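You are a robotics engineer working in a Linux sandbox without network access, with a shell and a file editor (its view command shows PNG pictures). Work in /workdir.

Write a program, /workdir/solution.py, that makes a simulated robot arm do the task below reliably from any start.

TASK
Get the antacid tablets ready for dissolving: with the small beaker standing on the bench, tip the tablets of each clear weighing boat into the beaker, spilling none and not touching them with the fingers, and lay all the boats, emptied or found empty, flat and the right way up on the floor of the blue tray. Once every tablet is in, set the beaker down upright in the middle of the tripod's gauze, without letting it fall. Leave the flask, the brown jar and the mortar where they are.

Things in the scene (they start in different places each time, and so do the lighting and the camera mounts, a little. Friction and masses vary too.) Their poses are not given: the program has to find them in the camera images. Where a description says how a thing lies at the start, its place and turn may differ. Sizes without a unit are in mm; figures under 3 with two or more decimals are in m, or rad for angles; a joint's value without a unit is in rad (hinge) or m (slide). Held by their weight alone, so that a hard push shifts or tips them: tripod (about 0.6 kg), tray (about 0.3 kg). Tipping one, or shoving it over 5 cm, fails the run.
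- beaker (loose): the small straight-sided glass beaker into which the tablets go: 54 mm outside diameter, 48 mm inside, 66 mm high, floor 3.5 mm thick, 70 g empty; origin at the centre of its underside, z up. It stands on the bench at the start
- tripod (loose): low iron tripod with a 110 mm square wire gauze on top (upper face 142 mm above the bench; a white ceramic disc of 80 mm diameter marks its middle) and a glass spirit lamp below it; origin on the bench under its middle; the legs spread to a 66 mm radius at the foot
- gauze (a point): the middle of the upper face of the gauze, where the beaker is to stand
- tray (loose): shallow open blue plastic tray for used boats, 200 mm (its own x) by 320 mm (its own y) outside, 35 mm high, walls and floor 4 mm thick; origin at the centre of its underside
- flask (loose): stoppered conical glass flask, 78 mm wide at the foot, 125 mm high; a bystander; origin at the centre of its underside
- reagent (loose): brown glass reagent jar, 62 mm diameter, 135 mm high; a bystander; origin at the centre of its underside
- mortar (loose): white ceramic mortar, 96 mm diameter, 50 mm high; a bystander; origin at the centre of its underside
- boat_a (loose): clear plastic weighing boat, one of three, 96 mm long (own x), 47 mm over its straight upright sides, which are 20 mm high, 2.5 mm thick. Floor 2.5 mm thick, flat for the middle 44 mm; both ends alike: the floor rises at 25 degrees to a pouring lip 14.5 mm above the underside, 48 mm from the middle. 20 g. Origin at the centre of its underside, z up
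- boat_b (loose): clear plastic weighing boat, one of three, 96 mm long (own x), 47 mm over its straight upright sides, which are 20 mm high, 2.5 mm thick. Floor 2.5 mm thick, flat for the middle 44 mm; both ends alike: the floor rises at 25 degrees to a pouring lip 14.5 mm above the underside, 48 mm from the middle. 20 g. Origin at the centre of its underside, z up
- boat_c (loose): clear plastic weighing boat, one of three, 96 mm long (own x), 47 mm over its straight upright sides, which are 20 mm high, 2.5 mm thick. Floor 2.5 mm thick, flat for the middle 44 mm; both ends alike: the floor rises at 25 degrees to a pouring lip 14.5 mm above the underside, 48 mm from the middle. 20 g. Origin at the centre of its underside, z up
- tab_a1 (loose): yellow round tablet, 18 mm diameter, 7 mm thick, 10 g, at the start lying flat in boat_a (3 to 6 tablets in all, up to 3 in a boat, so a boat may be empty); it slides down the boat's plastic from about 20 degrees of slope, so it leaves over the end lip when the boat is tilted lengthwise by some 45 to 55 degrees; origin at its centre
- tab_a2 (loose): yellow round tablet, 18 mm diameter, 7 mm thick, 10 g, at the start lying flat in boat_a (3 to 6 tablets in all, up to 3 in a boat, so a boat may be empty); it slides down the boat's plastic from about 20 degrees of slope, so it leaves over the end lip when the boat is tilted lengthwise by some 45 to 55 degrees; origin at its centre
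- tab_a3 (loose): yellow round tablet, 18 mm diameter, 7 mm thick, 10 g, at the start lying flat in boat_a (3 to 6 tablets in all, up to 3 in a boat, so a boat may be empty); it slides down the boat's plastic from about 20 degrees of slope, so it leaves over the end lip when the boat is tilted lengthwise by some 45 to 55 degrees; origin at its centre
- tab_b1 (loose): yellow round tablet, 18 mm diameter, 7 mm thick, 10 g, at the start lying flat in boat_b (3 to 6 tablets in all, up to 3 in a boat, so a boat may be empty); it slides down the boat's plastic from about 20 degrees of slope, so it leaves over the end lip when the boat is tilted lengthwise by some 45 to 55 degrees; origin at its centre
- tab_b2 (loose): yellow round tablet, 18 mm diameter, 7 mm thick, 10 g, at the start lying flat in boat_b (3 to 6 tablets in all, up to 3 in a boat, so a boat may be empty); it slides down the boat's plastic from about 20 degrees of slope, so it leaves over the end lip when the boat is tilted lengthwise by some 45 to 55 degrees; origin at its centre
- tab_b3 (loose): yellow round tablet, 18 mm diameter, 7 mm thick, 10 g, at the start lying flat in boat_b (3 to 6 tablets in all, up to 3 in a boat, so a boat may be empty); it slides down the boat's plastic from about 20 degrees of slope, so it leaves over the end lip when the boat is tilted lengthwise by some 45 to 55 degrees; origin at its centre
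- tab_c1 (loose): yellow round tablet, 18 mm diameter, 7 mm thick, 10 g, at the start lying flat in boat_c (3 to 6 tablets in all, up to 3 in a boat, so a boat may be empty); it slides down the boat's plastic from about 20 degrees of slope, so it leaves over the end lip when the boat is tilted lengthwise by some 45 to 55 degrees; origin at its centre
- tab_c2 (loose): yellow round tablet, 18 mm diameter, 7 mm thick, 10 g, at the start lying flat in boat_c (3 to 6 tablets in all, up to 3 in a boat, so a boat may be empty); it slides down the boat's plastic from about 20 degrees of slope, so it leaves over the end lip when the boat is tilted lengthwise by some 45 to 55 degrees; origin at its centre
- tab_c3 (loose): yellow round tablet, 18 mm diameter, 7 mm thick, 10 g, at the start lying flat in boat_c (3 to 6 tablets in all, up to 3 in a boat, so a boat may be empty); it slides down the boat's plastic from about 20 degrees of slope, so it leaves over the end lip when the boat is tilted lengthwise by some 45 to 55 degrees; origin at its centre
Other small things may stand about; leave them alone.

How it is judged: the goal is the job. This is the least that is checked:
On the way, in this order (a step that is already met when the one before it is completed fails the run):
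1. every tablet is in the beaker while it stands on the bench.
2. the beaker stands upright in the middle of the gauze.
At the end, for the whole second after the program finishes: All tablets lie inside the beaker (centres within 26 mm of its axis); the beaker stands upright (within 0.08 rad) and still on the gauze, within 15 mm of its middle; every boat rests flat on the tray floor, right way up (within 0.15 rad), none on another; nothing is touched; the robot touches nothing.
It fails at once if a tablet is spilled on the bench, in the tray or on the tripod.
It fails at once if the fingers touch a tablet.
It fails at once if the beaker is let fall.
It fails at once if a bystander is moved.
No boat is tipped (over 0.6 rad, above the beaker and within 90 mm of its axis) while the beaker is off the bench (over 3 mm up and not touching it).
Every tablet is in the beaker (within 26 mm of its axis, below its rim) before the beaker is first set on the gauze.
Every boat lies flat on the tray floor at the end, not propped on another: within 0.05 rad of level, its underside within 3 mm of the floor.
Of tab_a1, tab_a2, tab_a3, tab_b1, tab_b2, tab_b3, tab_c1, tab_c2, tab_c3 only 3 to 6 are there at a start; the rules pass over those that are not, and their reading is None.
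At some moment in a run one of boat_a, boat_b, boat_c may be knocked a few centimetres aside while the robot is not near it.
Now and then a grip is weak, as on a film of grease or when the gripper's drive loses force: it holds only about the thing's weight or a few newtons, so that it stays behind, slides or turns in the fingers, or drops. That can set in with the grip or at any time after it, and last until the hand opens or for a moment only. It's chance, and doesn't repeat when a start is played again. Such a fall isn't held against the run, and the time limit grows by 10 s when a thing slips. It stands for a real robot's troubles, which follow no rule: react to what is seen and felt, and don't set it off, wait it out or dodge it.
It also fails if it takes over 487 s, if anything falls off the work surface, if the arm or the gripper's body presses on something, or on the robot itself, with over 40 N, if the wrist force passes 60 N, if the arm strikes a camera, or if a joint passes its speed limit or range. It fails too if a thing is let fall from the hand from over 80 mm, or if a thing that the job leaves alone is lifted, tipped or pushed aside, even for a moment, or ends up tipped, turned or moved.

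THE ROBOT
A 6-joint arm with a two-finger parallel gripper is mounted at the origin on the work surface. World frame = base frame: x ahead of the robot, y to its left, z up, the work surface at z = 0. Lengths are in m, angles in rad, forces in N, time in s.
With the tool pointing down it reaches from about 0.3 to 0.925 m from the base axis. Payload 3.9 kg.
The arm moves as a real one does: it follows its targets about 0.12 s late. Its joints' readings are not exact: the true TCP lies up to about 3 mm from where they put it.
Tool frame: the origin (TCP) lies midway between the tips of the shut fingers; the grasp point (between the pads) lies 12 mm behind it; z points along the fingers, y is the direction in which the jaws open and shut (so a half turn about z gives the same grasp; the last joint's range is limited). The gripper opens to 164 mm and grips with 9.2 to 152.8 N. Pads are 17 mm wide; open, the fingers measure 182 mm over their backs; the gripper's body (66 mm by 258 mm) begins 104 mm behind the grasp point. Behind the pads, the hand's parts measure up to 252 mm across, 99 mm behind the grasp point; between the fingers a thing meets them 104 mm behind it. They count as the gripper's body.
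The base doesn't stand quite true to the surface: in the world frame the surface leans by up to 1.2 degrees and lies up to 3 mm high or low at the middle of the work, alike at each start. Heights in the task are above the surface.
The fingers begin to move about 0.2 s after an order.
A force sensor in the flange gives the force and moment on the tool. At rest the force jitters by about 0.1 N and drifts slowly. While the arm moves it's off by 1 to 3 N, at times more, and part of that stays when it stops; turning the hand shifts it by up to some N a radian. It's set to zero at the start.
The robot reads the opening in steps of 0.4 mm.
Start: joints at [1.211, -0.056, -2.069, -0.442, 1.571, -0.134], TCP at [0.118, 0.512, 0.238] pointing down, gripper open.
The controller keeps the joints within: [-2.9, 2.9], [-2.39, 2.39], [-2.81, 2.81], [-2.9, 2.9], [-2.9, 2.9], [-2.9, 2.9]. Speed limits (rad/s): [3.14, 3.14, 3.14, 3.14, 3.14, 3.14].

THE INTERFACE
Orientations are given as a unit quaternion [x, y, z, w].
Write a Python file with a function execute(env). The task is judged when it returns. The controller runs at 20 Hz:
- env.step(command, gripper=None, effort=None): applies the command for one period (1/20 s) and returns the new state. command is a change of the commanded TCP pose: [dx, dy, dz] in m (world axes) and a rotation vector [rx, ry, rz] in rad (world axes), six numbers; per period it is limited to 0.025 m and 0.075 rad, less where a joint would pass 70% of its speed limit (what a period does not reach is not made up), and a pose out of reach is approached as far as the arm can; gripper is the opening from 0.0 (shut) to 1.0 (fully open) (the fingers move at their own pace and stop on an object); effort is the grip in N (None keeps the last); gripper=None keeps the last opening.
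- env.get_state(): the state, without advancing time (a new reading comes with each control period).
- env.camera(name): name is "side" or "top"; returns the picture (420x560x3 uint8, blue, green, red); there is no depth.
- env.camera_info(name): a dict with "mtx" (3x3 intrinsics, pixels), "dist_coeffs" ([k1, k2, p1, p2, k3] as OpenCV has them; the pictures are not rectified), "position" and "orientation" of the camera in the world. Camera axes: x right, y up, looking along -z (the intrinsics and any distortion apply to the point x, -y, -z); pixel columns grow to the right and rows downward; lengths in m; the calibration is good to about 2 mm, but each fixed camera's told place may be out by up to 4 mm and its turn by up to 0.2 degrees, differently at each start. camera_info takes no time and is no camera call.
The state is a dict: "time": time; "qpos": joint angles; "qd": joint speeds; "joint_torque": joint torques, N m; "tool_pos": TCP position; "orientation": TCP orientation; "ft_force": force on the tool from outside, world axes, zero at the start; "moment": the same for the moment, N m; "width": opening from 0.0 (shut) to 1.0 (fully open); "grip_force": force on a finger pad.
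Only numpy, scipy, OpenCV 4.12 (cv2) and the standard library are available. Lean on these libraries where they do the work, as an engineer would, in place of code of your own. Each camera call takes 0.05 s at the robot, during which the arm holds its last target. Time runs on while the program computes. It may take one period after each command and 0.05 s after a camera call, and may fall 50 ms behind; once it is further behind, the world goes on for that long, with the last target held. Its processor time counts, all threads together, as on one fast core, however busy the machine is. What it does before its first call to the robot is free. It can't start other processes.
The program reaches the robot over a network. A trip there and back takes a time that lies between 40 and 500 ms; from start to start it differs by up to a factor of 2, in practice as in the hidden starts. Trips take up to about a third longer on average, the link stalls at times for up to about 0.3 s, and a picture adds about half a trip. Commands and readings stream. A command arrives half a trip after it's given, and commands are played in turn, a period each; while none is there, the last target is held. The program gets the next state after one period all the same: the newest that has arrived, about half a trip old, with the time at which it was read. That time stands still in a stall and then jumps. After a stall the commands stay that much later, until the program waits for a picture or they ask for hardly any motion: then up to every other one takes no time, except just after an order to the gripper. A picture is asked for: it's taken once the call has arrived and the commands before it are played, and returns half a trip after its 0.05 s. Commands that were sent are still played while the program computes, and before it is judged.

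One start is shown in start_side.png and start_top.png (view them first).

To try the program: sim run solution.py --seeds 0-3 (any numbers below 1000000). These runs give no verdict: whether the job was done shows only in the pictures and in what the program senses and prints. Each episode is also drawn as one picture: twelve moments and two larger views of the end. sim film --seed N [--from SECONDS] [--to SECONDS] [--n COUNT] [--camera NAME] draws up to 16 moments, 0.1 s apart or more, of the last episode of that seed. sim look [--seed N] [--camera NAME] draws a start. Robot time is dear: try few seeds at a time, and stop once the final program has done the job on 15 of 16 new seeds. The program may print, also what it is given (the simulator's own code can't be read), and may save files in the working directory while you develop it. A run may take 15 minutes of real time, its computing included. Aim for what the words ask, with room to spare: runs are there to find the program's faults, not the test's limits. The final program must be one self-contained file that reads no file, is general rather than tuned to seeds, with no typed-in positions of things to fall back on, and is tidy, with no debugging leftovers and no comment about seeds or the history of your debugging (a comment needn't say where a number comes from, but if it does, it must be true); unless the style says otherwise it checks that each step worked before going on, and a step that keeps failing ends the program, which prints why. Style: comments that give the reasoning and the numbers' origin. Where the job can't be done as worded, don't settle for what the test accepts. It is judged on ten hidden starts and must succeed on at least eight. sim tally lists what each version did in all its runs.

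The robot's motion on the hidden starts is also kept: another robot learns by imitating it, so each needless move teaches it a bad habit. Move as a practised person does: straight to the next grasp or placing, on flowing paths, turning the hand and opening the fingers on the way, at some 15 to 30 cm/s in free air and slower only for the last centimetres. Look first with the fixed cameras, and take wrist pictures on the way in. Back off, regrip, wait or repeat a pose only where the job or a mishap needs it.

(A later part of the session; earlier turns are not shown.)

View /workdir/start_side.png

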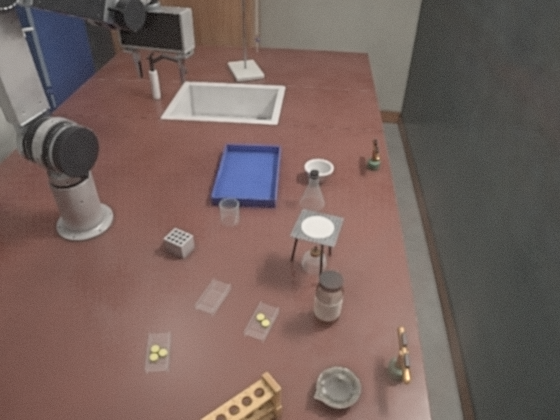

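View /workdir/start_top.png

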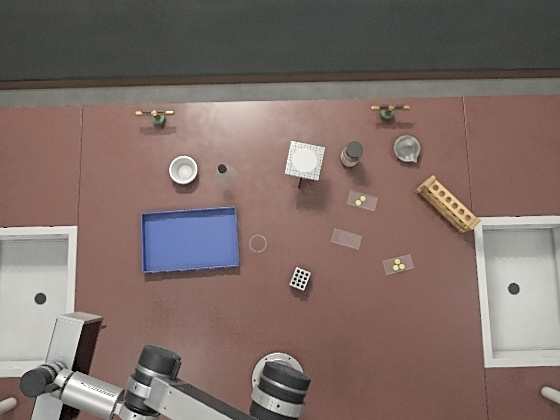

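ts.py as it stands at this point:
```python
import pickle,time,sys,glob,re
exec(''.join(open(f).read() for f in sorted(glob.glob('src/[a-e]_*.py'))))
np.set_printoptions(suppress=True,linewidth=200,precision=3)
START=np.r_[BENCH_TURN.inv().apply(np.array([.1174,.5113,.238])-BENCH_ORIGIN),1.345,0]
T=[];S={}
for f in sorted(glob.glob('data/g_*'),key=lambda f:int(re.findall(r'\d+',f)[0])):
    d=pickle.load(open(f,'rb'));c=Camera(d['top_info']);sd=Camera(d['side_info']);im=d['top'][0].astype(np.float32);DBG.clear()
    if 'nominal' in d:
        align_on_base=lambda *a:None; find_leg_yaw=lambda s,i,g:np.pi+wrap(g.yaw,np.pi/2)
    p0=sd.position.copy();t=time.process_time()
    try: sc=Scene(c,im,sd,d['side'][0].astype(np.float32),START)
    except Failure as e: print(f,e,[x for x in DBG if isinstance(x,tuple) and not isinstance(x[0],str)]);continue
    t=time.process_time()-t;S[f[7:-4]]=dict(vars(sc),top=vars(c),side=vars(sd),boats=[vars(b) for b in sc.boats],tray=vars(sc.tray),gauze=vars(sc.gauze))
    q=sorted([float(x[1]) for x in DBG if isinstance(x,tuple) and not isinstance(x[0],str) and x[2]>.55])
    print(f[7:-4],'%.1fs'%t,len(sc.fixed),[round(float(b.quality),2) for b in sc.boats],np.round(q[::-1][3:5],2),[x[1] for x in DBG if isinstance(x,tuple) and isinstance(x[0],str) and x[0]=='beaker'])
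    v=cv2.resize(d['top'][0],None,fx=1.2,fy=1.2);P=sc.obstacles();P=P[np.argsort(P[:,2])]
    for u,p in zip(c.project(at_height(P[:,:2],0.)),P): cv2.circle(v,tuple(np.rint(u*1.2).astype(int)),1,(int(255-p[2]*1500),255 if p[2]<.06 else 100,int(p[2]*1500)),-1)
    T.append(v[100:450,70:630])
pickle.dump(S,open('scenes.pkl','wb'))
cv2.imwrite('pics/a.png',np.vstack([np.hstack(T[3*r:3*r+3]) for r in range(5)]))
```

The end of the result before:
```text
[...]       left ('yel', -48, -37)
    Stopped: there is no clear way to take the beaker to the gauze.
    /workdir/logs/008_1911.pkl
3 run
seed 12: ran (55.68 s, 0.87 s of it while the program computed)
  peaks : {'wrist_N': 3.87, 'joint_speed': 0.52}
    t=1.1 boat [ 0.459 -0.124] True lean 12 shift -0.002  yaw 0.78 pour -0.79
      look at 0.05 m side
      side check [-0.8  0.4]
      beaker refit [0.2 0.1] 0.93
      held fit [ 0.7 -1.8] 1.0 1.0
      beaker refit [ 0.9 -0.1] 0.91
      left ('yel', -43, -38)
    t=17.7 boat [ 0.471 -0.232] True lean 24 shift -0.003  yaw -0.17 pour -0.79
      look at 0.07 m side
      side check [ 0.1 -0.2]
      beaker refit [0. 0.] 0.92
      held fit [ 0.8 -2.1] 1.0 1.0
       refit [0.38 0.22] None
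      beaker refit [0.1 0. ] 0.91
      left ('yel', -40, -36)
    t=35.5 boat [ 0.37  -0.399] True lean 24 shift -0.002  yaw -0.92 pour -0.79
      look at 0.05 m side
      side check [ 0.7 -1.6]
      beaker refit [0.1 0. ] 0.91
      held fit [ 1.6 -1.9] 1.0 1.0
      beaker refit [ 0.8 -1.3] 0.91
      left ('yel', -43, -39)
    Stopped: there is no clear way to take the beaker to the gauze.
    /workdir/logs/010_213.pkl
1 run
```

```bash
cd /workdir; cat > full.py <<'E'
import pickle,sys,glob,cv2,numpy as np
T=[]
for a in sys.argv[1:]:
    n,idx=a.split(':');S=pickle.load(open(sorted(glob.glob('logs/%s*'%n))[-1],'rb'))[0]
    for i in idx.split(','):
        t=cv2.resize(S[int(i)][1][120:320,110:410],None,fx=2,fy=2,interpolation=cv2.INTER_CUBIC);cv2.putText(t,n+':'+i,(5,20),0,.7,(0,255,0),2);T.append(t)
T+=[T[0]*0]*(-len(T)%3);cv2.imwrite('pics/a.png',np.vstack([np.hstack(T[k:k+3]) for k in range(0,len(T),3)]))
E
python3 full.py 009:2,3,5 008:3,4,5 010:2,3,4; python3 ts.py | grep only | cut -c1-900
```

View /workdir/pics/a.png

```text
data/g_15.pkl only 2 of the three boats are in the top picture [(array([ 0.392, -0.332,  1.593]), np.float32(1.0), np.float64(1.0)), (array([ 0.512, -0.146,  2.791]), np.float32(1.0), np.float64(0.8)), (array([ 0.508, -0.302,  0.711]), np.float32(0.66), np.float64(0.8)), (array([0.789, 0.156, 0.67 ]), np.float32(0.42), np.float64(1.0)), (array([ 0.657, -0.626,  2.487]), np.float32(0.56), np.float64(1.0)), (array([ 0.762, -0.277,  2.511]), np.float32(0.42), np.float64(0.6)), (array([ 0.309, -0.085,  2.733]), np.float32(0.35), np.float64(0.73))]
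```

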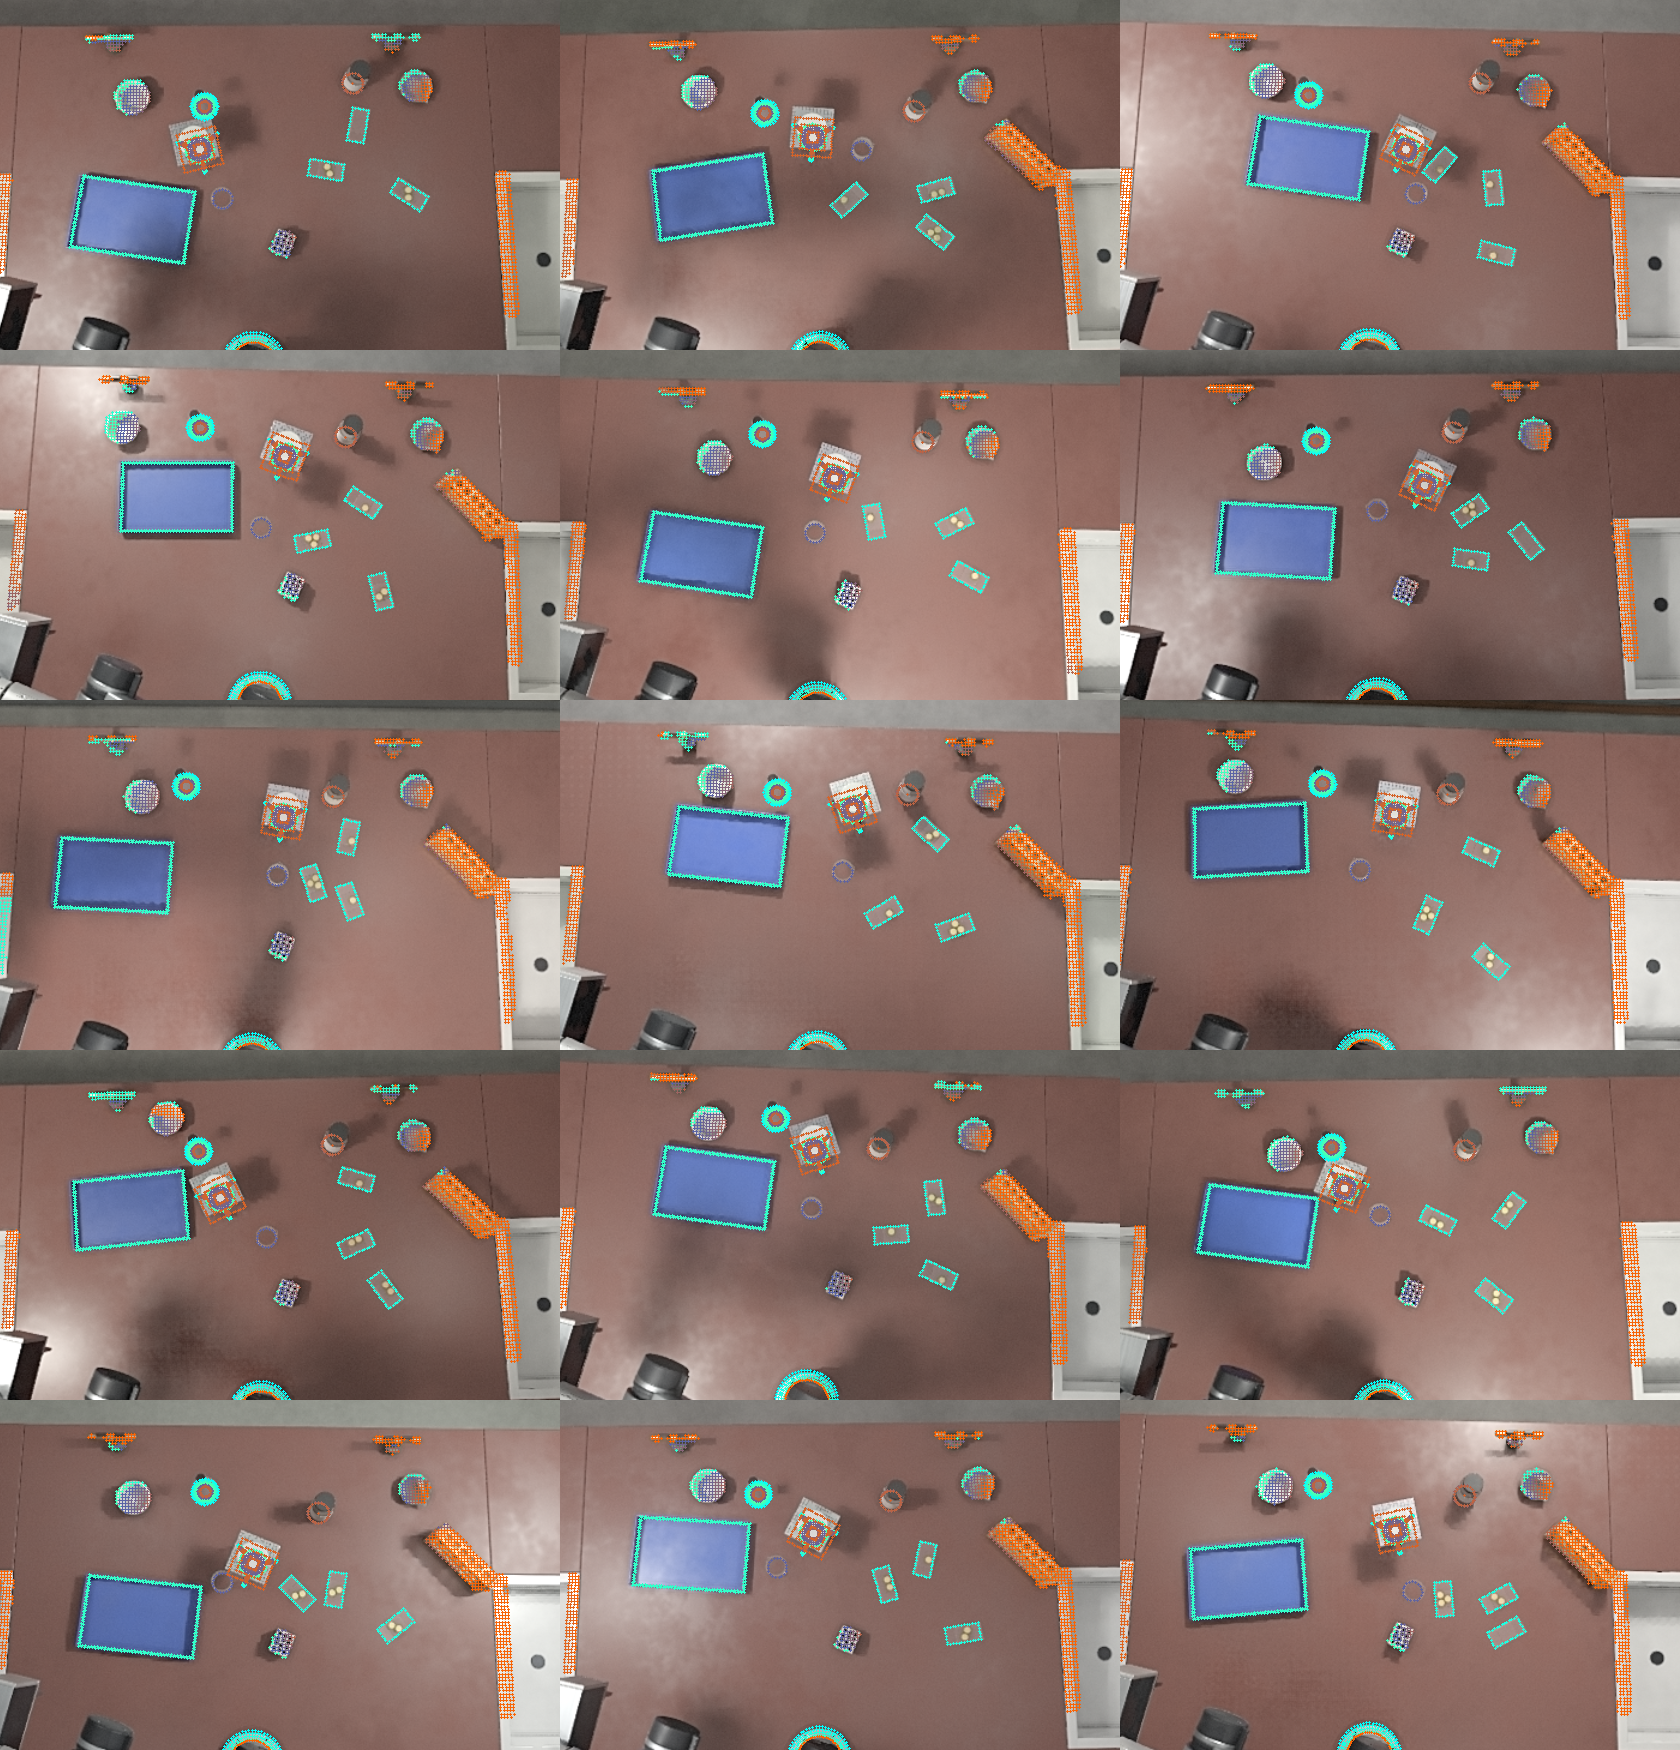

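```bash
cd /workdir; python3 full.py 009:1,2,5 008:3,4,5 010:1,2,3
```

View /workdir/pics/a.png

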